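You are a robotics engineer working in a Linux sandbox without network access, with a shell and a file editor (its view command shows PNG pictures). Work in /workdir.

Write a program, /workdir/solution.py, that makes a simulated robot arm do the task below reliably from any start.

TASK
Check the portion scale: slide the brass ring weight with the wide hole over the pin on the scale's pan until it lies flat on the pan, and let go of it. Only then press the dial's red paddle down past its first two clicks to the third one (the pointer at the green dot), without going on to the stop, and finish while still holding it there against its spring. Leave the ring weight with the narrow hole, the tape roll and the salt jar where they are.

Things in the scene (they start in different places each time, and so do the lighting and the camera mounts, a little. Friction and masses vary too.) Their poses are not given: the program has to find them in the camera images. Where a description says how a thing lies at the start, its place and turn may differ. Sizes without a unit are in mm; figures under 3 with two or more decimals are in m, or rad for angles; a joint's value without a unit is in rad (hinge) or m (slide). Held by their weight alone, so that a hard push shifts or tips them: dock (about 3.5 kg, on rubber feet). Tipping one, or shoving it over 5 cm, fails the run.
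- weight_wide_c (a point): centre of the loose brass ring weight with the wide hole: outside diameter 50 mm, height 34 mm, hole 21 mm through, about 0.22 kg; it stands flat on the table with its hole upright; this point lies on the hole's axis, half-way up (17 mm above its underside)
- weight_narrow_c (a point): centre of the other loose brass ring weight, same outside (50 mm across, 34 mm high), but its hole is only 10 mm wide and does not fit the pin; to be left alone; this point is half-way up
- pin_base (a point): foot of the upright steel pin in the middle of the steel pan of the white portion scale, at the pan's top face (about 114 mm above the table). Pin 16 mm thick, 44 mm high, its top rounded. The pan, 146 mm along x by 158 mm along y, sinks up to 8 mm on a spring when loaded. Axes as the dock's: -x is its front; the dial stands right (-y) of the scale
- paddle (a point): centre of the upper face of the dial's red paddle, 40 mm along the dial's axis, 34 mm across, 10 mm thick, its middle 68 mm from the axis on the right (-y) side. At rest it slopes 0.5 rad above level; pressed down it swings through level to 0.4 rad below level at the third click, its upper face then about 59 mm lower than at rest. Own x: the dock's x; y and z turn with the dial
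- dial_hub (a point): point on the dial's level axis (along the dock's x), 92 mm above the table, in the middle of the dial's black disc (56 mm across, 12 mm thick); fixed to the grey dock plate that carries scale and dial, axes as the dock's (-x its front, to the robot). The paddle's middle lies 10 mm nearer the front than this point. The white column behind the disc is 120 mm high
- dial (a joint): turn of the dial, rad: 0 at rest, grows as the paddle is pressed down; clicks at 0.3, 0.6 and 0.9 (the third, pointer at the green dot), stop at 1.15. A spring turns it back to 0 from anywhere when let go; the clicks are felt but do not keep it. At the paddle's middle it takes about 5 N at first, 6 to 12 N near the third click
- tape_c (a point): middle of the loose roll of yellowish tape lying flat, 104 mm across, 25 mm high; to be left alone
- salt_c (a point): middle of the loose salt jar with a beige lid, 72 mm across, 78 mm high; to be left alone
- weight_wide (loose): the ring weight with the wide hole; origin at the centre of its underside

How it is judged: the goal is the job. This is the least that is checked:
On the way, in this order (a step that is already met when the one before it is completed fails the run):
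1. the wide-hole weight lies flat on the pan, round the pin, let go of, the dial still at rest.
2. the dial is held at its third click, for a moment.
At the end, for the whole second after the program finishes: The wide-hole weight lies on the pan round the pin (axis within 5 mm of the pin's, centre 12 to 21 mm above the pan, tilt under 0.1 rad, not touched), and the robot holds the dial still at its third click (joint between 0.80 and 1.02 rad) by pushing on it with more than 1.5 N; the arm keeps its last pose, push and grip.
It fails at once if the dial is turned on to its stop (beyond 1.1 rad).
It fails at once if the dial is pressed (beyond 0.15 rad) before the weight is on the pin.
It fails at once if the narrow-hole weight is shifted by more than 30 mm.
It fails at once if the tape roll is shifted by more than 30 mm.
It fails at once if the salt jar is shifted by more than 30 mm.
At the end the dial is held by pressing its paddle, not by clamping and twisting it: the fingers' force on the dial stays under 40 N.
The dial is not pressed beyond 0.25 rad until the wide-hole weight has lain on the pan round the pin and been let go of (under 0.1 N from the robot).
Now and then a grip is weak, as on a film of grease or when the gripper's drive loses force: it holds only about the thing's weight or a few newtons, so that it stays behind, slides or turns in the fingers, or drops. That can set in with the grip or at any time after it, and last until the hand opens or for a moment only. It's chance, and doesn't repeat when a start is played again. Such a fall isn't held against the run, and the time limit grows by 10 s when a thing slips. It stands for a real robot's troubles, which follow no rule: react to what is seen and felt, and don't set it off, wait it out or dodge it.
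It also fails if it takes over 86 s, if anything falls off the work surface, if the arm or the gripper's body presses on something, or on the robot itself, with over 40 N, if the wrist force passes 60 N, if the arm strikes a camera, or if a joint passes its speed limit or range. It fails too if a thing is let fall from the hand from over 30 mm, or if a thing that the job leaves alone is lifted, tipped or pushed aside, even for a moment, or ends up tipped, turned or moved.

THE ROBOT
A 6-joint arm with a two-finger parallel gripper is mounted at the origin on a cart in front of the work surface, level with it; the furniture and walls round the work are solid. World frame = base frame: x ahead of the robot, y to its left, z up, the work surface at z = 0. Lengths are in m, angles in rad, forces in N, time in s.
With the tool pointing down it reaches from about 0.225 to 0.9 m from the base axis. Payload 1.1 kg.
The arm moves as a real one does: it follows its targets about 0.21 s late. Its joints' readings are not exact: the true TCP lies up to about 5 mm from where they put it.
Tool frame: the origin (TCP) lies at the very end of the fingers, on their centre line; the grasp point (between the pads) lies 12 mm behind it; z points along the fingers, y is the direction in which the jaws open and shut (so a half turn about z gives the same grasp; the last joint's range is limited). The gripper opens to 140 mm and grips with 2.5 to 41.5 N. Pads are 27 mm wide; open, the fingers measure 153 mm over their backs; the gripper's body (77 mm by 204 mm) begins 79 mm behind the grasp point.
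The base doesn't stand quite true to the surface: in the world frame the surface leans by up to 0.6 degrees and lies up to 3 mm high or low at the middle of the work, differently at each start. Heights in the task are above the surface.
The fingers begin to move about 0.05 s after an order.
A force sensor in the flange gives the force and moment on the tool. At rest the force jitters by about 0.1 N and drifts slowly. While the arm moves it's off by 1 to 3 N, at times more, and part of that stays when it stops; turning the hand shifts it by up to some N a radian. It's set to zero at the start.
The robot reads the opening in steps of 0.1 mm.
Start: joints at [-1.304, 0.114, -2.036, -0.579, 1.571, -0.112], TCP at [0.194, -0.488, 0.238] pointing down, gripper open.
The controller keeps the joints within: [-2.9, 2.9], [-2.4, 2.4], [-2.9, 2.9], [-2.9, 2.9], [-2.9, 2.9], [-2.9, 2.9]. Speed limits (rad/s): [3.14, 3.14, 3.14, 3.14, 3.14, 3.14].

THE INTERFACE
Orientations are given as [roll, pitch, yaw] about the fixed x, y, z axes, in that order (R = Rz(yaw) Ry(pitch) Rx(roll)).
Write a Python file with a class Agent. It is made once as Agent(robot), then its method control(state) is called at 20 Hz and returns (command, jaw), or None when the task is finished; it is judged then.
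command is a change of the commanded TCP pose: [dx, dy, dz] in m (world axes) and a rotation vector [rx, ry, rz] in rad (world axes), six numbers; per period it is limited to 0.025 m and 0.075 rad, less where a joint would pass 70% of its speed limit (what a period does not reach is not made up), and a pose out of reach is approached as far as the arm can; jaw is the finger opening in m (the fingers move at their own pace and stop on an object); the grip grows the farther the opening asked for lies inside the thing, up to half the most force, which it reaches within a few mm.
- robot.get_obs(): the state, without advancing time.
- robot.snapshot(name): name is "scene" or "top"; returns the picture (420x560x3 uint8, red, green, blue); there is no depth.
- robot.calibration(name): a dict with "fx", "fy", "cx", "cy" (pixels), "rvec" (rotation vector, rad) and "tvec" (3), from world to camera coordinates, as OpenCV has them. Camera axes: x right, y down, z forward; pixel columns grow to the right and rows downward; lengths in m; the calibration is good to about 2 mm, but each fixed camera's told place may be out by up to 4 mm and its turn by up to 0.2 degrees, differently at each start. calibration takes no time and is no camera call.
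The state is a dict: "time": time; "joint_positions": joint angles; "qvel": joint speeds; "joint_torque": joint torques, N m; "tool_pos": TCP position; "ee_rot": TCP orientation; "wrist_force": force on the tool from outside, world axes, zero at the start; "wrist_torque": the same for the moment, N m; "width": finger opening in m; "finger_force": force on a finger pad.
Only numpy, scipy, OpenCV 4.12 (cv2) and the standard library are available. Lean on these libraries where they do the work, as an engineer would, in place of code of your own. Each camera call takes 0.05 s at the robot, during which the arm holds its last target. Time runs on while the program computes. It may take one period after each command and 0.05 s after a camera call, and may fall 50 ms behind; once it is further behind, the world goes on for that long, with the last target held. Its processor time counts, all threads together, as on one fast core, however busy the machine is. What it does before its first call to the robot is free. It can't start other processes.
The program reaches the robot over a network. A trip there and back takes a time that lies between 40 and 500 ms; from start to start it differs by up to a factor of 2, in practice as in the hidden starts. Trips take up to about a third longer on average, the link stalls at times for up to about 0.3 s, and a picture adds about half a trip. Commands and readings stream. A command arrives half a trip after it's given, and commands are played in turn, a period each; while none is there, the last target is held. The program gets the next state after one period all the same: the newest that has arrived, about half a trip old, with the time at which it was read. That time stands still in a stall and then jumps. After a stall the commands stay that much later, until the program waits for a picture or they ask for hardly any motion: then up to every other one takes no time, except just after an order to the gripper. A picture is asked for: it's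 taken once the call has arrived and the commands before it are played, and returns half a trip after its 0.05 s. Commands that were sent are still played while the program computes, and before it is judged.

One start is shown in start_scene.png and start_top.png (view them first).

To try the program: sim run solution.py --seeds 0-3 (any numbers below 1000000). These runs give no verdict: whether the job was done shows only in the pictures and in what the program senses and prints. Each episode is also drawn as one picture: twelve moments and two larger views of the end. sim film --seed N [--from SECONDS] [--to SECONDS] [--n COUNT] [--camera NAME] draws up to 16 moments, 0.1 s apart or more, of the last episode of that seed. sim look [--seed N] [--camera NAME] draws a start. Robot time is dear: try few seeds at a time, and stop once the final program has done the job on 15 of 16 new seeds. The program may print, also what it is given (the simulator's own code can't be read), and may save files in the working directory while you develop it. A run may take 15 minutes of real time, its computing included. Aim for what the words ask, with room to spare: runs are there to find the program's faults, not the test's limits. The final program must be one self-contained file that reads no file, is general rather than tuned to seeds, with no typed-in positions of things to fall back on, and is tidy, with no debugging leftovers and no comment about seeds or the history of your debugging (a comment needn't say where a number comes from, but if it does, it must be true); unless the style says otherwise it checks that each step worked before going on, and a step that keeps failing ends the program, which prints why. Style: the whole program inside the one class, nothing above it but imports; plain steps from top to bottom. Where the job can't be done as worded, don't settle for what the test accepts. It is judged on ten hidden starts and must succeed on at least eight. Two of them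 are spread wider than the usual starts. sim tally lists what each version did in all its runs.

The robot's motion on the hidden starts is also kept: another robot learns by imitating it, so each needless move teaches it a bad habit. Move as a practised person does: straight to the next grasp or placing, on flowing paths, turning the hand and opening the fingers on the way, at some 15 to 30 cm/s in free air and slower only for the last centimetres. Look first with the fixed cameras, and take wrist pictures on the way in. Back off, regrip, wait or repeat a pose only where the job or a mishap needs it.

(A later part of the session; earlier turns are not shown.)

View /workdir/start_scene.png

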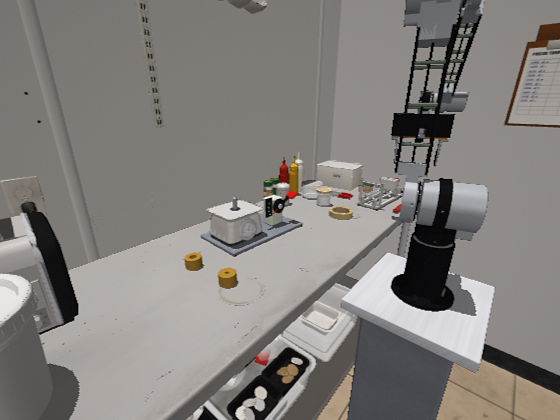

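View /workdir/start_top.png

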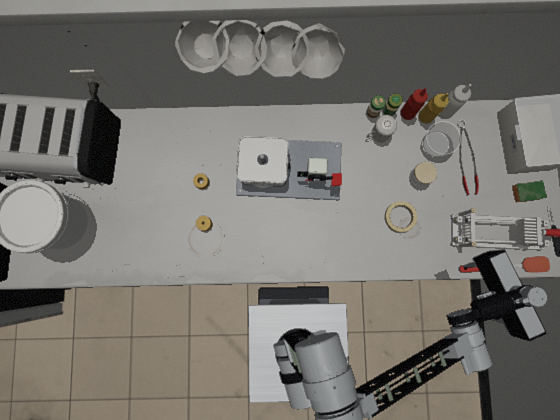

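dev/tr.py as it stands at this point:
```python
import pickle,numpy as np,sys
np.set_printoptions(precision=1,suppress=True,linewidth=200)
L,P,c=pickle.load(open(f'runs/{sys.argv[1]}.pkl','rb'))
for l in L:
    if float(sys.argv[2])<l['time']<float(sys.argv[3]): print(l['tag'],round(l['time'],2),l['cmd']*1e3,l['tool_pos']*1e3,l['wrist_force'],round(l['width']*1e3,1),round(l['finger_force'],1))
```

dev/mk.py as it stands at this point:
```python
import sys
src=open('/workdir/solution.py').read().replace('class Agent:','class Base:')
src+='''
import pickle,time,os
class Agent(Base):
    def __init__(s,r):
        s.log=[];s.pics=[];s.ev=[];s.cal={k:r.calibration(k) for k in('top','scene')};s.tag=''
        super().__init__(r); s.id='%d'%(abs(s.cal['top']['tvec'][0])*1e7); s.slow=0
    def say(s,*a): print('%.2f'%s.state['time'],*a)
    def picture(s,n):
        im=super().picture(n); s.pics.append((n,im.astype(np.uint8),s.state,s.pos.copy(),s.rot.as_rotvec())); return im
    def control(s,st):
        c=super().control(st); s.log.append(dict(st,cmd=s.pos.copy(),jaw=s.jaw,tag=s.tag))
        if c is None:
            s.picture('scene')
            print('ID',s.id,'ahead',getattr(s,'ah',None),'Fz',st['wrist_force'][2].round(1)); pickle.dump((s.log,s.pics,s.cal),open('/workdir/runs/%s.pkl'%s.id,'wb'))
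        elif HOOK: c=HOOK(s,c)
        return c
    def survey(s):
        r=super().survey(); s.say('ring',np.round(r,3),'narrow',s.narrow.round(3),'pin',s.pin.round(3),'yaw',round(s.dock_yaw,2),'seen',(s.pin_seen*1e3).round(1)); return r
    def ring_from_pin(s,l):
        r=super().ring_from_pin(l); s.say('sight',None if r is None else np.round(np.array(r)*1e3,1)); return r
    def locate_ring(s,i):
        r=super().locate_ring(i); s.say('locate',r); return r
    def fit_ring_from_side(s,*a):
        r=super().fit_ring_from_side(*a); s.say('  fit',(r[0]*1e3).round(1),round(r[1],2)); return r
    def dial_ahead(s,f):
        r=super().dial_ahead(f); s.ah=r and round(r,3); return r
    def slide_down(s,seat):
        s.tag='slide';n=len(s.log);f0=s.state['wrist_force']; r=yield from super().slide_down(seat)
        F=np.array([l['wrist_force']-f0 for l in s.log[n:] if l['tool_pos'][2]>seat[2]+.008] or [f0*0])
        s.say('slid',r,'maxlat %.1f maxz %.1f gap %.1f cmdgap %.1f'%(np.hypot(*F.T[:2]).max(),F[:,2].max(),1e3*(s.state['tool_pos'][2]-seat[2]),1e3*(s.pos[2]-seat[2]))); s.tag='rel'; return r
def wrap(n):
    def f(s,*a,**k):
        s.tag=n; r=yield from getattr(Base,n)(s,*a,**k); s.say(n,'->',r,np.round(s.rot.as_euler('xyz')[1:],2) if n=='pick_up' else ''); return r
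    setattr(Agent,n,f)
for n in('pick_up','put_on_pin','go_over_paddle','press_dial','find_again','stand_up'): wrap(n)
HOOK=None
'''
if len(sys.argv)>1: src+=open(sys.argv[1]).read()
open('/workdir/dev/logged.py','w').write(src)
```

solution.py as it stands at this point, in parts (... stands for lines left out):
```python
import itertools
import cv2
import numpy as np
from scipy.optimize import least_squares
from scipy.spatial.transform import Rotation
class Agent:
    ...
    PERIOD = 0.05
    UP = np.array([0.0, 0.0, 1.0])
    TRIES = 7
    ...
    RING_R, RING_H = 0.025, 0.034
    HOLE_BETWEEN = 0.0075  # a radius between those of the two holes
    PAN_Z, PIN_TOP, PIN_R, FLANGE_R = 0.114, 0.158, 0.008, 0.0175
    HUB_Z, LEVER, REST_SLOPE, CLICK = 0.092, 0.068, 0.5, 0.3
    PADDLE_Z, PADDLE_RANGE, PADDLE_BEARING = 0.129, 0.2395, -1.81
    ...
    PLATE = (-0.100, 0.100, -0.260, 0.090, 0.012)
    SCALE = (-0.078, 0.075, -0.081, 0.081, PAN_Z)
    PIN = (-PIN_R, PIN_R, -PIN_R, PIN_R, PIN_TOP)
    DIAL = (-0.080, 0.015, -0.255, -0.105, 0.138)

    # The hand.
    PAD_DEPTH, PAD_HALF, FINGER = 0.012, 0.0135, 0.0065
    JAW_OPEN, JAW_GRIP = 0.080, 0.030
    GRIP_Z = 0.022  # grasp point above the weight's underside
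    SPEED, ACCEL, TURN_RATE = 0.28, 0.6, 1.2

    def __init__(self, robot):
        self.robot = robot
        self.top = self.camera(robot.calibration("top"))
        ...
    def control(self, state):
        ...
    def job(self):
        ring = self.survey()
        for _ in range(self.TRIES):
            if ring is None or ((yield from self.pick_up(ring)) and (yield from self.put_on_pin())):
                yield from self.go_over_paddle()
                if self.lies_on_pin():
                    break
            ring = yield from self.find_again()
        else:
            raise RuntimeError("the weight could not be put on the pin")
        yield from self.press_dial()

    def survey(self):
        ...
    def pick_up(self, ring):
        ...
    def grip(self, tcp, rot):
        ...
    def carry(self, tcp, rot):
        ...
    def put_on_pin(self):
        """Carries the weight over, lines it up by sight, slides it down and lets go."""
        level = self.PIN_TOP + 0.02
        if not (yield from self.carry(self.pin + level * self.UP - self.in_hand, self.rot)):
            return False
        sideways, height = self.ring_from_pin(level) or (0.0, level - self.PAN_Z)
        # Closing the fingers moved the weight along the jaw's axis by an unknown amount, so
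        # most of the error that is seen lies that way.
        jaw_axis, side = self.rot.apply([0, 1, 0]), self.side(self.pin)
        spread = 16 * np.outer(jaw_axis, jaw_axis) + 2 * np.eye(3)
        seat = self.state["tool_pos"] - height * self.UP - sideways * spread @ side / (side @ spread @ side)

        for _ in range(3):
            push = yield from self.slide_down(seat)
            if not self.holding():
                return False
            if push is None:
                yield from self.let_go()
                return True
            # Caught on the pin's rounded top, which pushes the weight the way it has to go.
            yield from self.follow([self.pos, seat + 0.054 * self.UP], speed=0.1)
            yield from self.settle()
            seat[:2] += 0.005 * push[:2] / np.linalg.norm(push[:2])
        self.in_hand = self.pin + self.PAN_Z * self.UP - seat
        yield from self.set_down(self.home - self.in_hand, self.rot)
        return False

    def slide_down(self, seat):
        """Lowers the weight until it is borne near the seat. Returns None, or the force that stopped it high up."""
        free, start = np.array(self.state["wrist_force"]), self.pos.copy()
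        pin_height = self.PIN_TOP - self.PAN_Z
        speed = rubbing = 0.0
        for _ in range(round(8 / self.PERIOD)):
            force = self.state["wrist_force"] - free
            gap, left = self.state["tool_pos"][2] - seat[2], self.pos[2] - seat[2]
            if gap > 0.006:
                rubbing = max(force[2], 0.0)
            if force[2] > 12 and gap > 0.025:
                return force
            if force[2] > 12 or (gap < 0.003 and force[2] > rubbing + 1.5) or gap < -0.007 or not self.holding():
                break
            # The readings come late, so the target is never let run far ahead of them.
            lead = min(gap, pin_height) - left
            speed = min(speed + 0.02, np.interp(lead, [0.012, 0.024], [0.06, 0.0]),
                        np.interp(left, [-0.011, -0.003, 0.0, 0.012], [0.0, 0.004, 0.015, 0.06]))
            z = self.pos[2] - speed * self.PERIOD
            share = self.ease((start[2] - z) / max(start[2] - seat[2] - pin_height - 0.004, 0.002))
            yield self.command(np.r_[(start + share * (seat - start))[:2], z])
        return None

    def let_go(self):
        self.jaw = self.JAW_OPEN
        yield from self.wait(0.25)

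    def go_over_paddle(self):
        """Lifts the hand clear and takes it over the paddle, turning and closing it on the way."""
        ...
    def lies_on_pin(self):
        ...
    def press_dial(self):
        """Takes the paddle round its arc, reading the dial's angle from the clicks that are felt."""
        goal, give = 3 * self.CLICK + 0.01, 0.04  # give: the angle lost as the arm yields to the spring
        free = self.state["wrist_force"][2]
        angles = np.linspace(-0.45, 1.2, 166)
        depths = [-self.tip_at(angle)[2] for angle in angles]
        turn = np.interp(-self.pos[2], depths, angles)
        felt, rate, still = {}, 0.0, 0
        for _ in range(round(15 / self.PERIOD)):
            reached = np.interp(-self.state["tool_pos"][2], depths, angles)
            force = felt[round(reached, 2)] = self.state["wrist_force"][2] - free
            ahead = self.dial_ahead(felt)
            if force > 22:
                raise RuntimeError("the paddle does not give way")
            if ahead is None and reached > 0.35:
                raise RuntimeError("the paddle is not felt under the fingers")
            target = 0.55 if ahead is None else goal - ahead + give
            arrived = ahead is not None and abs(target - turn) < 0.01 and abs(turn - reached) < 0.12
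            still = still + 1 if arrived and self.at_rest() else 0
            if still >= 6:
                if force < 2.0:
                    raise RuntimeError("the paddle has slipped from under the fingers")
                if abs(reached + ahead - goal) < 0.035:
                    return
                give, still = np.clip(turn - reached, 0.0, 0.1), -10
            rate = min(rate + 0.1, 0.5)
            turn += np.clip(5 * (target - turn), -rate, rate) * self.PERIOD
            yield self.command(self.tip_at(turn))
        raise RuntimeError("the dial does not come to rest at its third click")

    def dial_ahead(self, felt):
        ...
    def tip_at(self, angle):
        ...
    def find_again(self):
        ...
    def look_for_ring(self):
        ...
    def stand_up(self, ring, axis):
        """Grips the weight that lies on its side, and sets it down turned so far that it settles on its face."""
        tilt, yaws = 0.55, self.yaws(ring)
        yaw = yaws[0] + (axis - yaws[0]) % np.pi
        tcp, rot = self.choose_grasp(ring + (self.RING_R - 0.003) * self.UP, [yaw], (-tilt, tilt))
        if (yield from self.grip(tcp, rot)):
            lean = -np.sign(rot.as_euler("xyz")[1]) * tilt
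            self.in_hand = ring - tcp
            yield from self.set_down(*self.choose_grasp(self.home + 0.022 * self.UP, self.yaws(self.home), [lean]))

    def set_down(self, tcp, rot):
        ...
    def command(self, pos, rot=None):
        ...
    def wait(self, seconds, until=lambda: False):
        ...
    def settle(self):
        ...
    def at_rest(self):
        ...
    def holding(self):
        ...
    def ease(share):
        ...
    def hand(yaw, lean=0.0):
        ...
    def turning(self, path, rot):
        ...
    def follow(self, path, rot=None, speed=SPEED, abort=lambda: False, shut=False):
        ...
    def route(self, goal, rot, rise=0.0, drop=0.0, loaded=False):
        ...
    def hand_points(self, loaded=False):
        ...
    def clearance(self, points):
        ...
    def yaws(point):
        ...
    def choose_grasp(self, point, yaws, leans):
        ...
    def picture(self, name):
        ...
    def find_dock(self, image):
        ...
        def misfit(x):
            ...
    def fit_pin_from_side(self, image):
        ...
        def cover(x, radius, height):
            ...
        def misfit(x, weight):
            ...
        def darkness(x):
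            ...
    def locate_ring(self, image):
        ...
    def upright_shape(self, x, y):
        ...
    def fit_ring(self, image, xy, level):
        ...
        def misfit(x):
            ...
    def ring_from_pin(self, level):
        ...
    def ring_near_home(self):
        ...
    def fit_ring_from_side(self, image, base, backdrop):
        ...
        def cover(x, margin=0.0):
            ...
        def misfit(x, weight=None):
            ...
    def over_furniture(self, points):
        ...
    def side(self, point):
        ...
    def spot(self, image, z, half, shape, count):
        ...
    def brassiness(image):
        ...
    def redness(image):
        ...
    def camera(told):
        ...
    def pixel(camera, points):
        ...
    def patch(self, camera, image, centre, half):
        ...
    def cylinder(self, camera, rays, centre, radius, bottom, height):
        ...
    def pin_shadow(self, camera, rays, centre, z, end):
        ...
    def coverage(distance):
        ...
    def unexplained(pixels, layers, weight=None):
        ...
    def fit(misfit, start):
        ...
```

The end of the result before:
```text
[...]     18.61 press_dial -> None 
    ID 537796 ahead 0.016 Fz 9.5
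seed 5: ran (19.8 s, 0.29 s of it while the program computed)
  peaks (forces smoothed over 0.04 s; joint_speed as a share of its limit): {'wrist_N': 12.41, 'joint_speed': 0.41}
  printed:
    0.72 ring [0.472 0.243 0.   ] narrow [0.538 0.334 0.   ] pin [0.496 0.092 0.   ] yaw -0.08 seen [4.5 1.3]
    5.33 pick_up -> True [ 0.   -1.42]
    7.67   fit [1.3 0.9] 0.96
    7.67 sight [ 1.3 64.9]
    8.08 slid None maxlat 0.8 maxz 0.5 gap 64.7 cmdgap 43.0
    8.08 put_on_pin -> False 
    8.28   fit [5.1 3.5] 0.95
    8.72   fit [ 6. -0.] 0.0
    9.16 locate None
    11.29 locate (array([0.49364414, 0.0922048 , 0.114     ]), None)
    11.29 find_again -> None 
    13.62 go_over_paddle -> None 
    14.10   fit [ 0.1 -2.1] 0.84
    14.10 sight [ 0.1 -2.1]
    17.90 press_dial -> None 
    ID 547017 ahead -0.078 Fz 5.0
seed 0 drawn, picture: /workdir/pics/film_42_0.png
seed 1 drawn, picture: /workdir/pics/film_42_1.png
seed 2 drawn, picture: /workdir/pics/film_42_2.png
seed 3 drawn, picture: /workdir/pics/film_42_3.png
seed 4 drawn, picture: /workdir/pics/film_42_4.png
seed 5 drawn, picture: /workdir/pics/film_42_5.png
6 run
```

```bash
cd /workdir; python dev/tr.py 594609 8.7 13 | awk 'NR%2'; python dev/ang.py 6
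```

```text
slide 8.71 [583.8  11.  158. ] [581.9  20.7 188.1] [-3.9  0.2 -1.1] 48.7 20.7
slide 8.81 [583.8  11.  152.2] [582.3  19.  185.2] [-3.8  0.6 -1.9] 48.7 20.8
slide 8.92 [583.8  11.  148.4] [583.1  15.2 180.1] [-4.2 -0.  -1.3] 48.7 20.8
slide 8.99 [583.8  11.  146.3] [583.5  12.8 175.9] [-4.1 -0.5 -1. ] 48.7 20.8
slide 9.12 [583.8  11.  145.2] [583.8  10.9 168.6] [-4.2 -0.4 -1.5] 48.7 20.7
slide 9.22 [583.8  11.  143.3] [584.5  10.6 163.5] [-6.   0.1  3.1] 48.7 20.7
rel 9.32 [583.8  11.  142.1] [585.7  10.3 159.5] [-9.2 -0.8 14.5] 48.7 20.8
rel 9.42 [583.8  11.  145.4] [587.8   9.  157.7] [-8.6 -3.4 15.5] 48.7 20.8
rel 9.45 [583.8  11.  153.5] [588.3   8.6 157. ] [-8.3 -3.8 16.1] 48.7 20.8
rel 9.62 [583.8  11.  163.5] [589.7   7.2 154.4] [-6.3 -5.9 17. ] 48.7 20.8
rel 9.7 [583.8  11.  172.5] [590.2   6.8 153.3] [-6.  -6.9 17.1] 48.7 20.7
rel 9.82 [583.8  11.  176.9] [590.6   6.3 151.8] [-4.7 -7.2 17. ] 48.7 20.7
rel 9.91 [583.8  11.  177.7] [590.6   6.3 151.8] [-3.1 -6.8 14.8] 48.7 20.8
rel 9.99 [583.8  11.  177.7] [588.5   7.8 151.8] [-3.6  0.6  4. ] 48.7 20.7
rel 10.12 [583.8  11.  177.7] [583.1  10.  154. ] [-2.5  2.6 -3.3] 48.7 20.7
rel 10.22 [583.8  11.  177.7] [582.5   9.5 162. ] [-4.6 -0.1 -2.7] 48.7 20.7
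rel 10.32 [583.8  11.  177.7] [583.8   9.5 170.8] [-3.9 -0.5 -1.7] 48.7 20.8
rel 10.42 [583.8  11.  177.7] [584.1   9.7 175.5] [-4.   0.3 -1.7] 48.7 20.7
rel 10.51 [583.8  11.  177.7] [583.9   9.9 176.9] [-3.9  0.4 -2.3] 48.7 20.7
rel 10.59 [583.8  11.  177.7] [583.8  10.  177.3] [-3.7  0.4 -2.3] 48.7 20.7
slide 10.72 [581.4  10.5 174.7] [583.8  10.2 177.7] [-3.8  0.1 -1.9] 48.7 20.7
slide 10.82 [578.9   9.9 168.7] [583.9  10.2 178. ] [-4.   0.1 -2.1] 48.7 20.7
slide 10.92 [578.9   9.9 162.7] [583.9  10.2 178.1] [-3.8  0.3 -2.1] 48.7 20.8
slide 11.01 [578.9   9.9 156.7] [584.   10.2 178.2] [-3.8  0.3 -2.3] 48.7 20.7
slide 11.12 [578.9   9.9 151.2] [584.   10.2 178.3] [-4.1  0.1 -2.4] 48.7 20.7
slide 11.2 [578.9   9.9 147.9] [583.5  10.3 177.6] [-3.9  0.5 -2.3] 48.7 20.7
slide 11.3 [578.9   9.9 146. ] [581.5  10.4 174.3] [-4.5 -0.2 -1.5] 48.7 20.7
slide 11.41 [578.9   9.9 145. ] [580.1  10.3 168.3] [-3.6 -0.4 -2.4] 48.7 20.7
slide 11.52 [578.9   9.9 142.4] [579.5   9.9 161.4] [-3.9 -0.  -2.2] 48.7 20.8
slide 11.61 [578.9   9.9 138.5] [580.1  10.  156.7] [-1.8  1.6 -0.9] 48.7 20.8
slide 11.72 [578.9   9.9 134.7] [580.8  10.6 152.9] [-1.   5.   1.2] 48.7 20.8
slide 11.8 [578.9   9.9 131.3] [580.7  10.9 150.6] [-1.7  6.9  2.1] 48.7 20.8
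slide 11.89 [578.9   9.9 128.6] [580.7  11.2 148.9] [-1.8  7.3  2.2] 48.7 20.8
slide 12.02 [578.9   9.9 126.2] [580.8  11.5 146.5] [-3.1  7.7  3. ] 48.7 20.7
slide 12.12 [578.9   9.9 124. ] [580.8  12.  143.5] [-4.1  9.4  5. ] 48.7 20.8
slide 12.22 [578.9   9.9 122.5] [580.5  12.6 139.9] [-6.3 10.7  6.3] 48.7 20.7
slide 12.31 [578.9   9.9 121.5] [580.1  13.3 136.6] [-8.7 12.9  8.6] 48.7 20.7
rel 12.42 [578.9   9.9 121.5] [580.2  14.3 133.9] [-14.1  14.7  14.9] 48.7 20.7
rel 12.52 [578.9   9.9 121.5] [580.4  14.8 132.4] [-20.8  15.7  24.8] 48.7 20.7
go_over_paddle 12.6 [578.9   9.9 122.1] [580.6  15.1 131.5] [-26.6  16.2  32.6] 48.7 20.7
go_over_paddle 12.72 [578.9   9.9 125.6] [581.   15.  130.4] [-25.1  13.8  30.3] 48.7 20.7
go_over_paddle 12.79 [578.9   9.9 134.1] [580.9  11.3 127.9] [-3.   0.4  0.6] 53.4 0.0
go_over_paddle 12.9 [578.9   9.9 146.7] [579.    9.4 122.9] [-3.9 -0.  -0.3] 73.3 0.0
runs/594609.pkl seen 0.905 (0.79) | final by onset 0.931, clicks 0.911 0.908 amp 1.9 F 9.5
runs/566268.pkl seen 0.875 (0.68) | final by onset 0.919, clicks 0.879 0.872 amp 2.2 F 3.2
runs/629819.pkl seen 0.895 (0.61) | final by onset 0.913, clicks 0.899 0.895 amp 2.0 F 7.3
runs/501426.pkl seen 0.920 (0.68) | final by onset 0.915, clicks 0.907 0.907 amp 2.1 F 8.7
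runs/547017.pkl seen 0.895 (0.72) | final by onset 0.947, clicks 0.889 0.882 amp 1.9 F 5.0
runs/537796.pkl seen 0.910 (0.73) | final by onset 0.932, clicks 0.907 0.905 amp 2.0 F 9.4
```

```bash
cd /workdir; python dev/tr.py 566268 14 19 | awk 'NR%4==0'; python - <<'E'
s=open('solution.py').read()
def rep(a,b):
    global s
    assert s.count(a)==1,a
    s=s.replace(a,b)
rep('''            if gap > 0.006:
                rubbing = max(force[2], 0.0)
            if force[2] > 12 and gap > 0.025:
                return force
            if force[2] > 12 or (gap < 0.003 and force[2] > rubbing + 1.5) or gap < -0.007 or not self.holding():
                break
''','''            blocked = force[2] > 10 or np.linalg.norm(force) > 16
            if blocked and gap > 0.02:
                return force
            if blocked or (gap < 0.003 and force[2] > rubbing + 1.5) or gap < -0.007 or not self.holding():
                break
            if gap > 0.006:
                rubbing = max(force[2], 0.0)
            if 0.006 < gap < pin_height - 0.008 and np.linalg.norm(force[:2]) > 2.5:
                seat[:2] += 3e-5 * force[:2]  # yield to the pin
''')
rep("np.interp(lead, [0.012, 0.024], [0.06, 0.0])","np.interp(lead, [0.012, 0.022], [0.06, 0.0])")
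rep("self.home + 0.022 * self.UP, self.yaws","self.home + 0.018 * self.UP, self.yaws")
rep("goal, give = 3 * self.CLICK + 0.01, 0.04","goal, give = 3 * self.CLICK + 0.015, 0.05")
open('solution.py','w').write(s)
E
cat > dev/h_mix2.py <<'E'
MODE={'594609':.009,'566268':-.007,'319324':.006}
_sd=Agent.slide_down
def sd(s,seat):
    if not hasattr(s,'did'): s.did=1; seat+=MODE[s.id]*s.rot.apply([1,0,0])
    return (yield from _sd(s,seat))
Agent.slide_down=sd
E
python dev/mk.py dev/h_mix2.py; sim run dev/logged.py --seeds 0,3,7 | grep -v -e fit -e drawn; python dev/ang.py 3
```

```text
press_dial 14.29 [ 406.  -152.   147.4] [ 406.4 -152.5  153.7] [-2.   0.5 -0.6] 0.4 0.0
press_dial 14.45 [ 406.  -152.   140.6] [ 406.3 -152.7  153.5] [-2.2  0.4 -0.6] 0.4 0.0
press_dial 14.69 [ 406.  -152.   133.8] [ 406.3 -152.8  152.8] [-2.5  0.6 -0.6] 0.4 0.0
press_dial 14.89 [ 406.1 -154.8  127.1] [ 406.3 -152.8  148.7] [-2.4  0.2 -0.1] 0.4 0.0
press_dial 15.09 [ 406.2 -157.7  120.2] [ 406.1 -152.7  142.2] [-2.3 -0.5 -0.5] 0.4 0.0
press_dial 15.28 [ 406.3 -160.   113.1] [ 406.2 -152.9  136.1] [-2.5  0.2 -0.1] 0.4 0.0
press_dial 15.47 [ 406.4 -161.6  105.8] [ 406.5 -155.   130. ] [-4.6  1.   3.8] 0.4 2.4
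press_dial 15.68 [ 406.4 -162.6   98.4] [ 406.8 -158.5  123.4] [-5.   0.4  6.5] 0.4 3.0
press_dial 15.87 [ 406.4 -162.9   92. ] [ 406.9 -161.3  116.7] [-4.7 -2.   3.7] 0.4 1.8
press_dial 16.07 [ 406.4 -162.5   85.9] [ 407.2 -163.3  109.2] [-5.2 -3.5  4.3] 0.4 2.5
press_dial 16.27 [ 406.4 -161.4   79.8] [ 407.4 -164.9  102.4] [-5.8 -4.1  8.1] 0.4 3.8
press_dial 16.49 [ 406.3 -159.7   74. ] [ 407.4 -165.8   95.5] [-4.7 -4.9  5.6] 0.4 3.0
press_dial 16.69 [ 406.2 -157.8   69.4] [ 407.6 -165.7   89.4] [-4.2 -5.9  5. ] 0.4 2.8
press_dial 16.89 [ 406.2 -157.    67.7] [ 407.7 -165.6   83.6] [-5.1 -4.6  7.6] 0.4 4.4
press_dial 17.09 [ 406.2 -156.6   66.9] [ 407.8 -165.1   78.2] [-4.7 -6.5  9.2] 0.4 5.1
press_dial 17.29 [ 406.2 -156.3   66.4] [ 407.7 -164.1   73.4] [-2.9 -9.6  5.1] 0.4 4.0
press_dial 17.45 [ 406.2 -156.1   66. ] [ 407.7 -163.2   71.2] [-2.5 -9.2  4. ] 0.4 3.5
press_dial 17.68 [ 406.2 -155.9   65.6] [ 407.7 -162.5   69.8] [-2.3 -9.6  4.1] 0.4 3.5
press_dial 17.87 [ 406.2 -155.7   65.4] [ 407.7 -162.2   69.2] [-2.5 -9.3  3.9] 0.4 3.6
seed 0: ran (20.42 s, 0.1 s of it while the program computed)
  peaks (forces smoothed over 0.04 s; joint_speed as a share of its limit): {'wrist_N': 31.61, 'joint_speed': 0.51}
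  printed:
    0.83 ring [0.569 0.258 0.   ] narrow [0.475 0.367 0.   ] pin [0.581 0.022 0.   ] yaw -0.2 seen [-7.4 -0.4]
    5.63 pick_up -> True [ 0.   -0.77]
    8.18 sight [ 6.2 65.3]
    9.31 slid [-5.68242508 -1.9077653  15.98450697] maxlat 2.8 maxz 7.8 gap 35.9 cmdgap 19.4
    12.25 slid None maxlat 11.7 maxz 9.1 gap 14.2 cmdgap -0.5
    12.51 put_on_pin -> True 
    14.29 go_over_paddle -> None 
    14.81 sight [-0.4 -5.2]
    18.47 press_dial -> None 
    ID 594609 ahead -0.012 Fz 9.4
seed 3: ran (20.73 s, 0.1 s of it while the program computed)
  peaks (forces smoothed over 0.04 s; joint_speed as a share of its limit): {'wrist_N': 11.77, 'joint_speed': 0.54}
  printed:
    1.02 ring [0.623 0.281 0.   ] narrow [0.412 0.321 0.   ] pin [0.453 0.083 0.   ] yaw 0.04 seen [ 4.1 -1.8]
    6.05 pick_up -> True [ 0.   -0.83]
    8.77 sight [ 1.5 66.4]
    11.47 slid None maxlat 6.1 maxz 2.5 gap -1.1 cmdgap -4.7
    11.73 put_on_pin -> True 
    13.74 go_over_paddle -> None 
    14.38 sight [-1.1 -4.7]
    18.62 press_dial -> None 
    ID 566268 ahead -0.094 Fz 4.2
seed 7: ran (25.67 s, 0.12 s of it while the program computed)
  peaks (forces smoothed over 0.04 s; joint_speed as a share of its limit): {'wrist_N': 17.01, 'joint_speed': 0.54}
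  printed:
    1.00 ring [0.613 0.316 0.   ] narrow [0.381 0.331 0.   ] pin [0.491 0.026 0.   ] yaw -0.11 seen [-3.4 -2.4]
    6.05 pick_up -> True [ 0.   -0.82]
    9.00 sight [ 6.4 67. ]
    10.20 slid [-4.58244457 -2.3425122  13.41293663] maxlat 3.8 maxz 7.3 gap 35.6 cmdgap 19.4
    13.09 slid [-0.05510038 13.74757515  8.41818603] maxlat 13.7 maxz 9.4 gap 25.2 cmdgap 6.2
    16.93 slid None maxlat 4.3 maxz 3.7 gap 2.1 cmdgap -4.0
    17.19 put_on_pin -> True 
    19.10 go_over_paddle -> None 
    19.72 sight [-0.5 -2.6]
    23.55 press_dial -> None 
    ID 319324 ahead -0.046 Fz 6.4
3 run
runs/566268.pkl seen 0.880 (0.69) | final by onset 0.975, clicks 0.895 0.889 amp 1.7 F 3.6
runs/594609.pkl seen 0.915 (0.80) | final by onset 0.939, clicks 0.927 0.926 amp 1.8 F 9.2
runs/319324.pkl seen 0.925 (0.63) | final by onset 0.927, clicks 0.905 0.899 amp 1.8 F 6.5
```

```bash
cd /workdir; python - <<'E'
import pickle,numpy as np
np.set_printoptions(precision=1,suppress=True,linewidth=200)
for i in('594609','319324','566268'):
    L,P,c=pickle.load(open(f'runs/{i}.pkl','rb')); k=[j for j,l in enumerate(L) if l['tag']=='slide'][0]
    f0=np.mean([l['wrist_force'] for l in L[k:k+5]],0); m0=np.mean([l['wrist_torque'] for l in L[k:k+5]],0); y=L[k]['ee_rot'][2]; print(i)
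    for l in L[k:k+32]:
        F=l['wrist_force']-f0; M=l['wrist_torque']-m0
        if np.linalg.norm(F)>4:
            o=[]
            for Lz in(.2,.21,.22):
                c=np.array([-(M[1]+Lz*F[0]),M[0]-Lz*F[1]])/F[2]; o.append(np.array([c@[np.cos(y),np.sin(y)],c@[-np.sin(y),np.cos(y)]])*1e3)
            print(l['tool_pos'][2].round(4),F,*o)
E
```

```text
594609
0.1636 [-2.1 -0.1  4.7] [-29.   31.1] [-26.   34.4] [-22.9  37.6]
0.1613 [-2.5  0.5  7.7] [-20.6   0.4] [-17.9   2.2] [-15.2   4. ]
0.1596 [-5.4 -1.5 15.9] [-20.2   0.7] [-18.5   3.8] [-16.7   6.8]
0.1589 [-4.6 -1.6 15.8] [-19.7 -12.3] [-18.3  -9.5] [-16.9  -6.7]
0.1578 [-4.9 -3.  17.3] [-11.   -3.2] [-10.2   0.1] [-9.4  3.3]
0.1571 [-4.3 -3.7 17.6] [-12.4  -4.4] [-12.1  -1.1] [-11.8   2.1]
0.1571 [-4.3 -3.7 17.6] [-12.4  -4.4] [-12.1  -1.1] [-11.8   2.1]
0.1556 [-3.1 -4.9 17.9] [-14.4  -5.4] [-15.1  -2.2] [-15.9   0.9]
0.1551 [-2.8 -5.5 18.5] [-16.9  -3.3] [-17.9  -0.2] [-18.9   3. ]
0.1548 [-2.5 -6.1 18.5] [-19.7  -2.4] [-21.    0.9] [-22.3   4.2]
0.1541 [-2.3 -6.4 18.6] [-16.   -3.2] [-17.5   0.2] [-19.    3.5]
0.1535 [-2.1 -6.7 18.7] [-13.3  -0.2] [-15.    3.2] [-16.7   6.5]
319324
0.1624 [-2.9 -0.1  5.2] [-12.5  30.5] [-8.9 34.8] [-5.3 39.2]
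0.1598 [-4.   0.1  7.3] [-5.7 11.4] [-1.8 15.3] [ 2.  19.2]
0.1575 [-4.8 -2.2 13.5] [-11.3  14.1] [-10.1  17.9] [-8.9 21.6]
0.1562 [-3.2 -0.8 13.4] [-8.2  4.2] [-7.1  6.4] [-5.9  8.6]
0.1547 [-2.6  0.7 13.3] [-10.3   5. ] [-8.6  6.1] [-6.8  7.2]
0.1532 [-2.7  3.   9.1] [-28.5  30.2] [-24.   30.2] [-19.6  30.1]
0.1502 [-5.2  7.1  5.6] [-33.   57.3] [-17.4  55.4] [-1.7 53.6]
0.1477 [-4.4  9.8  3.6] [-67.1  44.3] [-39.1  35.1] [-11.   25.8]
0.1455 [-3.9 10.1  2.2] [-53.7  89. ] [-7.8 70.7] [38.  52.4]
0.1445 [-6.4  9.1  6. ] [-34.8  28.8] [-16.2  26.4] [ 2.3 23.9]
566268
0.1496 [ 3.7 -2.1  1.4] [20.6 66.5] [-8.1 57.2] [-36.7  47.8]
0.1485 [ 4.2 -2.8  1.3] [-49.3 108.2] [-85.6  99.2] [-121.8   90.2]
0.1478 [ 4.3 -2.9  1.6] [-44.8 111.3] [-76.1 104.2] [-107.3   97.1]
0.1474 [ 4.2 -2.8  1.5] [ 24.6 104.6] [-8.  96.5] [-40.6  88.4]
```

```bash
cd /workdir; python - <<'E'
s=open('solution.py').read()
def rep(a,b):
    global s
    assert s.count(a)==1,a
    s=s.replace(a,b)
rep("push = yield from self.slide_down(seat)","shift = yield from self.slide_down(seat)")
rep("if push is None:","if shift is None:")
rep('''            # Caught on the pin's rounded top, which pushes the weight the way it has to go.
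''','')
rep("seat[:2] += 0.005 * push[:2] / np.linalg.norm(push[:2])","seat[:2] += shift")
rep('''        """Lowers the weight until it is borne near the seat. Returns None, or the force that stopped it high up."""
        free, start = np.array(self.state["wrist_force"]), self.pos.copy()
''','''        """Lowers the weight until it is borne near the seat, which gives way sideways to the pin.

        Returns None or, if the weight is caught high on the pin, the shift that should free it.
        """
        free, free_moment = np.array([self.state["wrist_force"], self.state["wrist_torque"]])
        start = self.pos.copy()
''')
rep('''                return force
''','''                return self.way_to_pin(force, self.state["wrist_torque"] - free_moment)
''')
rep("3e-5 * force[:2]  # yield to the pin","3e-5 * force[:2]")
rep('''    def let_go(self):''','''    def way_to_pin(self, force, moment):
        """A wedged weight follows the side force; one resting on the pin's top goes to where that presses."""
        if np.linalg.norm(force[:2]) > force[2]:
            return 0.004 * force[:2] / np.linalg.norm(force[:2])
        moment = moment - np.cross(self.rot.apply([0, 0, self.SENSOR_TO_TIP]), force)
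        pad_axis = self.rot.apply([1, 0, 0])[:2]
        return 0.008 * pad_axis * np.sign(pad_axis @ [-moment[1], moment[0]])

    def let_go(self):''')
rep("    JAW_OPEN, JAW_GRIP","    SENSOR_TO_TIP = 0.21\n    JAW_OPEN, JAW_GRIP")
rep("felt, rate, still = {}, 0.0, 0","felt, rate, behind, still = {}, 0.0, 0.0, 0")
rep('''            yield self.command(self.tip_at(turn))
''','''            # The height follows the planned angle; sideways the tips keep to the paddle's real one.
            behind += 0.15 * (give - (ahead or 0.0) - behind)
            yield self.command(np.r_[self.tip_at(turn - behind)[:2], self.tip_at(turn)[2]])
''')
rep('''< 0.035:
                    return
''','''< 0.035:
                    print(f"Done: holding the dial at about {reached + ahead:.2f} rad with {force:.0f} N.")
                    return
''')
rep('''            ring = yield from self.find_again()
''','''            print("The weight is not on the pin; looking for it.")
            ring = yield from self.find_again()
''')
open('solution.py','w').write(s)
m=open('dev/mk.py').read()
m=m.replace("s.say('slid',r,","s.say('slid',r,'Fg',s.rot.inv().apply(F[np.argmax(np.hypot(*F.T[:2]))]).round(1),")
open('dev/mk.py','w').write(m)
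E
python dev/mk.py dev/h_mix2.py; sim run dev/logged.py --seeds 0,7 | grep -v -e fit -e drawn;  python dev/mk.py; sim run dev/logged.py --seeds 100-111 | grep -v -e fit -e drawn -e printed -e go_over; python dev/ang.py 12
```

```text
seed 0: ran (20.76 s, 0.13 s of it while the program computed)
  peaks (forces smoothed over 0.04 s; joint_speed as a share of its limit): {'wrist_N': 25.43, 'joint_speed': 0.51}
  printed:
    0.83 ring [0.569 0.258 0.   ] narrow [0.475 0.367 0.   ] pin [0.581 0.022 0.   ] yaw -0.2 seen [-7.4 -0.4]
    5.67 pick_up -> True [ 0.   -0.77]
    8.24 sight [ 6.2 65.3]
    9.33 slid [-0.0057172   0.00559586] Fg [-1.7  1.1 -4.8] maxlat 2.0 maxz 6.8 gap 36.1 cmdgap 19.4
    12.49 slid None Fg [ 5.4 -0.5 -1.5] maxlat 5.4 maxz 8.1 gap 7.6 cmdgap -2.7
    12.74 put_on_pin -> True 
    14.54 go_over_paddle -> None 
    15.07 sight [ 1.  -3.6]
    Done: holding the dial at about 0.93 rad with 11 N.
    18.78 press_dial -> None 
    ID 594609 ahead -0.009 Fz 11.5
seed 7: ran (26.99 s, 0.13 s of it while the program computed)
  peaks (forces smoothed over 0.04 s; joint_speed as a share of its limit): {'wrist_N': 15.97, 'joint_speed': 0.54}
  printed:
    1.00 ring [0.613 0.316 0.   ] narrow [0.381 0.331 0.   ] pin [0.491 0.026 0.   ] yaw -0.11 seen [-3.4 -2.4]
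    6.07 pick_up -> True [ 0.   -0.82]
    7.28 put_on_pin -> False 
    The weight is not on the pin; looking for it.
    8.12 find_again -> [0.61467127 0.31873597 0.        ] 
    10.28 pick_up -> True [ 0.   -0.82]
    13.33 sight [ 7.  66.9]
    14.54 slid [-0.00544826  0.00585803] Fg [-3.8  2.1 -7.5] maxlat 4.4 maxz 7.5 gap 35.7 cmdgap 19.2
    18.29 slid None Fg [ 5.8 -2.2 -2.2] maxlat 6.2 maxz 5.3 gap 1.6 cmdgap -4.1
    18.52 put_on_pin -> True 
    20.42 go_over_paddle -> None 
    21.08 sight [-0.3 -2.5]
    Done: holding the dial at about 0.93 rad with 10 N.
    24.88 press_dial -> None 
    ID 319324 ahead -0.037 Fz 9.9
2 run
seed 100: ran (18.55 s, 0.12 s of it while the program computed)
  peaks (forces smoothed over 0.04 s; joint_speed as a share of its limit): {'wrist_N': 10.84, 'joint_speed': 0.51}
    0.62 ring [0.527 0.363 0.   ] narrow [0.6   0.294 0.   ] pin [ 0.602 -0.019  0.   ] yaw -0.17 seen [3.4 1.6]
    5.62 pick_up -> True [ 0.  -0.8]
    8.57 sight [-2.6 62.9]
    10.67 slid None Fg [1.2 0.7 0.7] maxlat 1.4 maxz 1.1 gap -0.2 cmdgap -3.9
    10.91 put_on_pin -> True 
    13.16 sight [ 1.  -1.3]
    Done: holding the dial at about 0.91 rad with 7 N.
    16.76 press_dial -> None 
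    ID 176334 ahead -0.052 Fz 8.0
seed 101: ran (19.56 s, 0.15 s of it while the program computed)
  peaks (forces smoothed over 0.04 s; joint_speed as a share of its limit): {'wrist_N': 11.97, 'joint_speed': 0.48}
    0.78 ring [0.556 0.315 0.   ] narrow [0.37  0.321 0.   ] pin [0.616 0.155 0.   ] yaw 0.04 seen [ 5.  -2.2]
    5.73 pick_up -> True [ 0.   -1.03]
    8.18 sight [ 3.8 63. ]
    10.93 slid None Fg [-0.1 -1.3  0.1] maxlat 1.3 maxz 0.9 gap -0.4 cmdgap -5.0
    11.18 put_on_pin -> True 
    14.03 sight [-0.7 -3.3]
    Done: holding the dial at about 0.92 rad with 10 N.
    17.68 press_dial -> None 
    ID 274049 ahead -0.033 Fz 9.9
seed 102: ran (18.8 s, 0.12 s of it while the program computed)
  peaks (forces smoothed over 0.04 s; joint_speed as a share of its limit): {'wrist_N': 12.15, 'joint_speed': 0.5}
    0.78 ring [0.534 0.21  0.   ] narrow [0.4   0.315 0.   ] pin [ 0.497 -0.029  0.   ] yaw -0.08 seen [-5.  -5.4]
    5.36 pick_up -> True [ 0.   -0.87]
    7.92 sight [ 8.1 65.5]
    10.22 slid None Fg [ 0.8  0.4 -0.3] maxlat 0.9 maxz 0.7 gap 0.1 cmdgap -4.1
    10.45 put_on_pin -> True 
    13.03 sight [-0.7 -1.8]
    Done: holding the dial at about 0.92 rad with 10 N.
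    16.84 press_dial -> None 
    ID 828074 ahead -0.088 Fz 10.0
seed 103: ran (18.57 s, 0.12 s of it while the program computed)
  peaks (forces smoothed over 0.04 s; joint_speed as a share of its limit): {'wrist_N': 12.47, 'joint_speed': 0.49}
    0.73 ring [0.426 0.218 0.   ] narrow [0.596 0.321 0.   ] pin [ 0.441 -0.064  0.   ] yaw 0.14 seen [-8.3  0.6]
    5.17 pick_up -> True [ 0.   -0.93]
    7.78 sight [ 9.6 63.7]
    10.11 slid None Fg [-1.6 -1.  -0.3] maxlat 1.9 maxz 1.4 gap -1.2 cmdgap -4.6
    10.38 put_on_pin -> True 
    12.98 sight [-2.1 -1.6]
    Done: holding the dial at about 0.90 rad with 11 N.
    16.68 press_dial -> None 
    ID 423613 ahead -0.062 Fz 11.1
seed 104: ran (18.96 s, 0.15 s of it while the program computed)
  peaks (forces smoothed over 0.04 s; joint_speed as a share of its limit): {'wrist_N': 12.45, 'joint_speed': 0.42}
    0.78 ring [0.404 0.258 0.   ] narrow [0.613 0.327 0.   ] pin [0.672 0.16  0.   ] yaw -0.15 seen [ 5.1 -0.6]
    5.44 pick_up -> True [ 0.   -0.63]
    8.13 sight [-0.7 64.8]
    10.76 slid None Fg [ 1.1  0.2 -0.4] maxlat 1.1 maxz 0.8 gap -1.7 cmdgap -5.2
    11.03 put_on_pin -> True 
    13.35 sight [-0.9 -2.9]
    Done: holding the dial at about 0.91 rad with 9 N.
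    17.02 press_dial -> None 
    ID 637412 ahead -0.063 Fz 9.2
seed 105: ran (18.31 s, 0.11 s of it while the program computed)
  peaks (forces smoothed over 0.04 s; joint_speed as a share of its limit): {'wrist_N': 16.36, 'joint_speed': 0.49}
    0.69 ring [0.654 0.28  0.   ] narrow [0.393 0.286 0.   ] pin [0.632 0.078 0.   ] yaw 0.0 seen [-6.4  6.7]
    5.62 pick_up -> True [-0.  -0.8]
    8.05 sight [ 9.8 63.7]
    10.20 slid None Fg [ 0.9 -1.2 -0.2] maxlat 1.5 maxz 1.1 gap 0.2 cmdgap -3.9
    10.43 put_on_pin -> True 
    13.02 sight [-0.  -1.6]
    Done: holding the dial at about 0.93 rad with 14 N.
    16.45 press_dial -> None 
    ID 828704 ahead 0.028 Fz 14.2
seed 106: ran (18.36 s, 0.12 s of it while the program computed)
  peaks (forces smoothed over 0.04 s; joint_speed as a share of its limit): {'wrist_N': 11.53, 'joint_speed': 0.52}
    0.65 ring [0.336 0.337 0.   ] narrow [0.592 0.31  0.   ] pin [0.558 0.126 0.   ] yaw -0.01 seen [5.2 4. ]
    5.54 pick_up -> True [ 0.   -0.71]
    8.16 sight [-2.1 62.3]
    10.28 slid None Fg [ 0.8  0.2 -0.1] maxlat 0.8 maxz 0.6 gap -1.1 cmdgap -4.0
    10.52 put_on_pin -> True 
    12.88 sight [ 1.1 -2.9]
    Done: holding the dial at about 0.93 rad with 10 N.
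    16.52 press_dial -> None 
    ID 147912 ahead -0.043 Fz 10.5
seed 107: ran (19.69 s, 0.12 s of it while the program computed)
  peaks (forces smoothed over 0.04 s; joint_speed as a share of its limit): {'wrist_N': 10.66, 'joint_speed': 0.5}
    0.91 ring [0.661 0.24  0.   ] narrow [0.415 0.274 0.   ] pin [ 0.502 -0.042  0.   ] yaw 0.1 seen [ 2.3 -1.3]
    5.93 pick_up -> True [ 0.  -0.9]
    8.80 sight [ 1.8 64. ]
    11.09 slid None Fg [-0.6  1.1  0.5] maxlat 1.3 maxz 0.5 gap 1.1 cmdgap -4.0
    11.36 put_on_pin -> True 
    14.02 sight [ 1.5 -3.4]
    Done: holding the dial at about 0.90 rad with 8 N.
    17.66 press_dial -> None 
    ID 622129 ahead -0.028 Fz 7.8
seed 108: ran (18.71 s, 0.16 s of it while the program computed)
  peaks (forces smoothed over 0.04 s; joint_speed as a share of its limit): {'wrist_N': 10.92, 'joint_speed': 0.51}
    0.72 ring [0.594 0.273 0.   ] narrow [0.377 0.274 0.   ] pin [0.582 0.044 0.   ] yaw -0.05 seen [-2.2  2.6]
    5.65 pick_up -> True [ 0.   -0.77]
    8.12 sight [ 2.7 64.9]
    10.52 slid None Fg [ 0.6  1.2 -0.9] maxlat 1.4 maxz 1.1 gap -0.3 cmdgap -4.4
    10.76 put_on_pin -> True 
    13.18 sight [-0.5 -2.6]
    Done: holding the dial at about 0.91 rad with 9 N.
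    16.79 press_dial -> None 
    ID 466842 ahead -0.01 Fz 8.8
seed 109: ran (19.1 s, 0.09 s of it while the program computed)
  peaks (forces smoothed over 0.04 s; joint_speed as a share of its limit): {'wrist_N': 9.94, 'joint_speed': 0.49}
    0.81 ring [0.371 0.385 0.   ] narrow [0.589 0.309 0.   ] pin [0.665 0.049 0.   ] yaw -0.06 seen [8.  0.2]
    5.77 pick_up -> True [ 0.  -0.7]
    8.98 sight [-3.6 59.8]
    11.07 slid None Fg [-0.8  0.8  0.2] maxlat 1.1 maxz 1.3 gap 0.2 cmdgap -3.9
    11.33 put_on_pin -> True 
    13.79 sight [ 0.8 -2.1]
    Done: holding the dial at about 0.90 rad with 8 N.
    17.23 press_dial -> None 
    ID 359577 ahead 0.039 Fz 7.7
seed 110: ran (18.94 s, 0.14 s of it while the program computed)
  peaks (forces smoothed over 0.04 s; joint_speed as a share of its limit): {'wrist_N': 11.91, 'joint_speed': 0.48}
    0.90 ring [0.422 0.356 0.   ] narrow [0.563 0.342 0.   ] pin [0.661 0.178 0.   ] yaw 0.0 seen [2.8 2.9]
    5.88 pick_up -> True [ 0.  -0.6]
    8.57 sight [-0.9 61. ]
    10.93 slid None Fg [ 2.2 -0.8 -0.5] maxlat 2.3 maxz 0.9 gap -1.6 cmdgap -4.8
    11.17 put_on_pin -> True 
    13.45 sight [ 0.9 -2.4]
    Done: holding the dial at about 0.92 rad with 10 N.
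    17.07 press_dial -> None 
    ID 285374 ahead -0.012 Fz 10.1
seed 111: ran (17.82 s, 0.14 s of it while the program computed)
  peaks (forces smoothed over 0.04 s; joint_speed as a share of its limit): {'wrist_N': 10.99, 'joint_speed': 0.52}
    0.78 ring [0.381 0.195 0.   ] narrow [0.572 0.316 0.   ] pin [0.543 0.132 0.   ] yaw 0.06 seen [-0.6  2. ]
    5.11 pick_up -> True [ 0.   -0.63]
    7.53 sight [-1.9 63.9]
    9.72 slid None Fg [ 1.  -0.9 -0.1] maxlat 1.3 maxz 1.5 gap -0.1 cmdgap -4.0
    9.99 put_on_pin -> True 
    12.34 sight [ 0.8 -2.6]
    Done: holding the dial at about 0.92 rad with 10 N.
    15.94 press_dial -> None 
    ID 731513 ahead 0.002 Fz 10.1
12 run
runs/423613.pkl seen 0.850 (0.29) | final by onset 0.860, clicks 0.897 0.901 amp 2.3 F 11.5
runs/828074.pkl seen 0.930 (0.34) | final by onset 0.919, clicks 0.916 0.913 amp 2.1 F 10.7
runs/274049.pkl seen 0.915 (0.73) | final by onset 0.918, clicks 0.914 0.911 amp 1.9 F 10.0
runs/176334.pkl seen 0.895 (0.71) | final by onset 0.991, clicks 0.913 0.905 amp 1.5 F 8.0
runs/637412.pkl seen 0.910 (0.74) | final by onset 0.942, clicks 0.915 0.910 amp 2.0 F 9.5
runs/828704.pkl seen 0.955 (0.71) | final by onset 0.874, clicks 0.925 0.927 amp 2.3 F 15.3
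runs/147912.pkl seen 0.935 (0.71) | final by onset 0.957, clicks 0.933 0.931 amp 1.7 F 10.0
runs/622129.pkl seen 0.880 (0.56) | final by onset 0.953, clicks 0.905 0.899 amp 1.5 F 6.0
runs/466842.pkl seen 0.915 (0.68) | final by onset 0.959, clicks 0.910 0.906 amp 1.8 F 8.1
runs/359577.pkl seen 0.885 (0.68) | final by onset 0.974, clicks 0.907 0.898 amp 1.5 F 7.5
runs/731513.pkl seen 0.925 (0.75) | final by onset 0.964, clicks 0.921 0.919 amp 1.8 F 9.8
runs/285374.pkl seen 0.935 (0.73) | final by onset 0.938, clicks 0.915 0.913 amp 2.1 F 10.9
```

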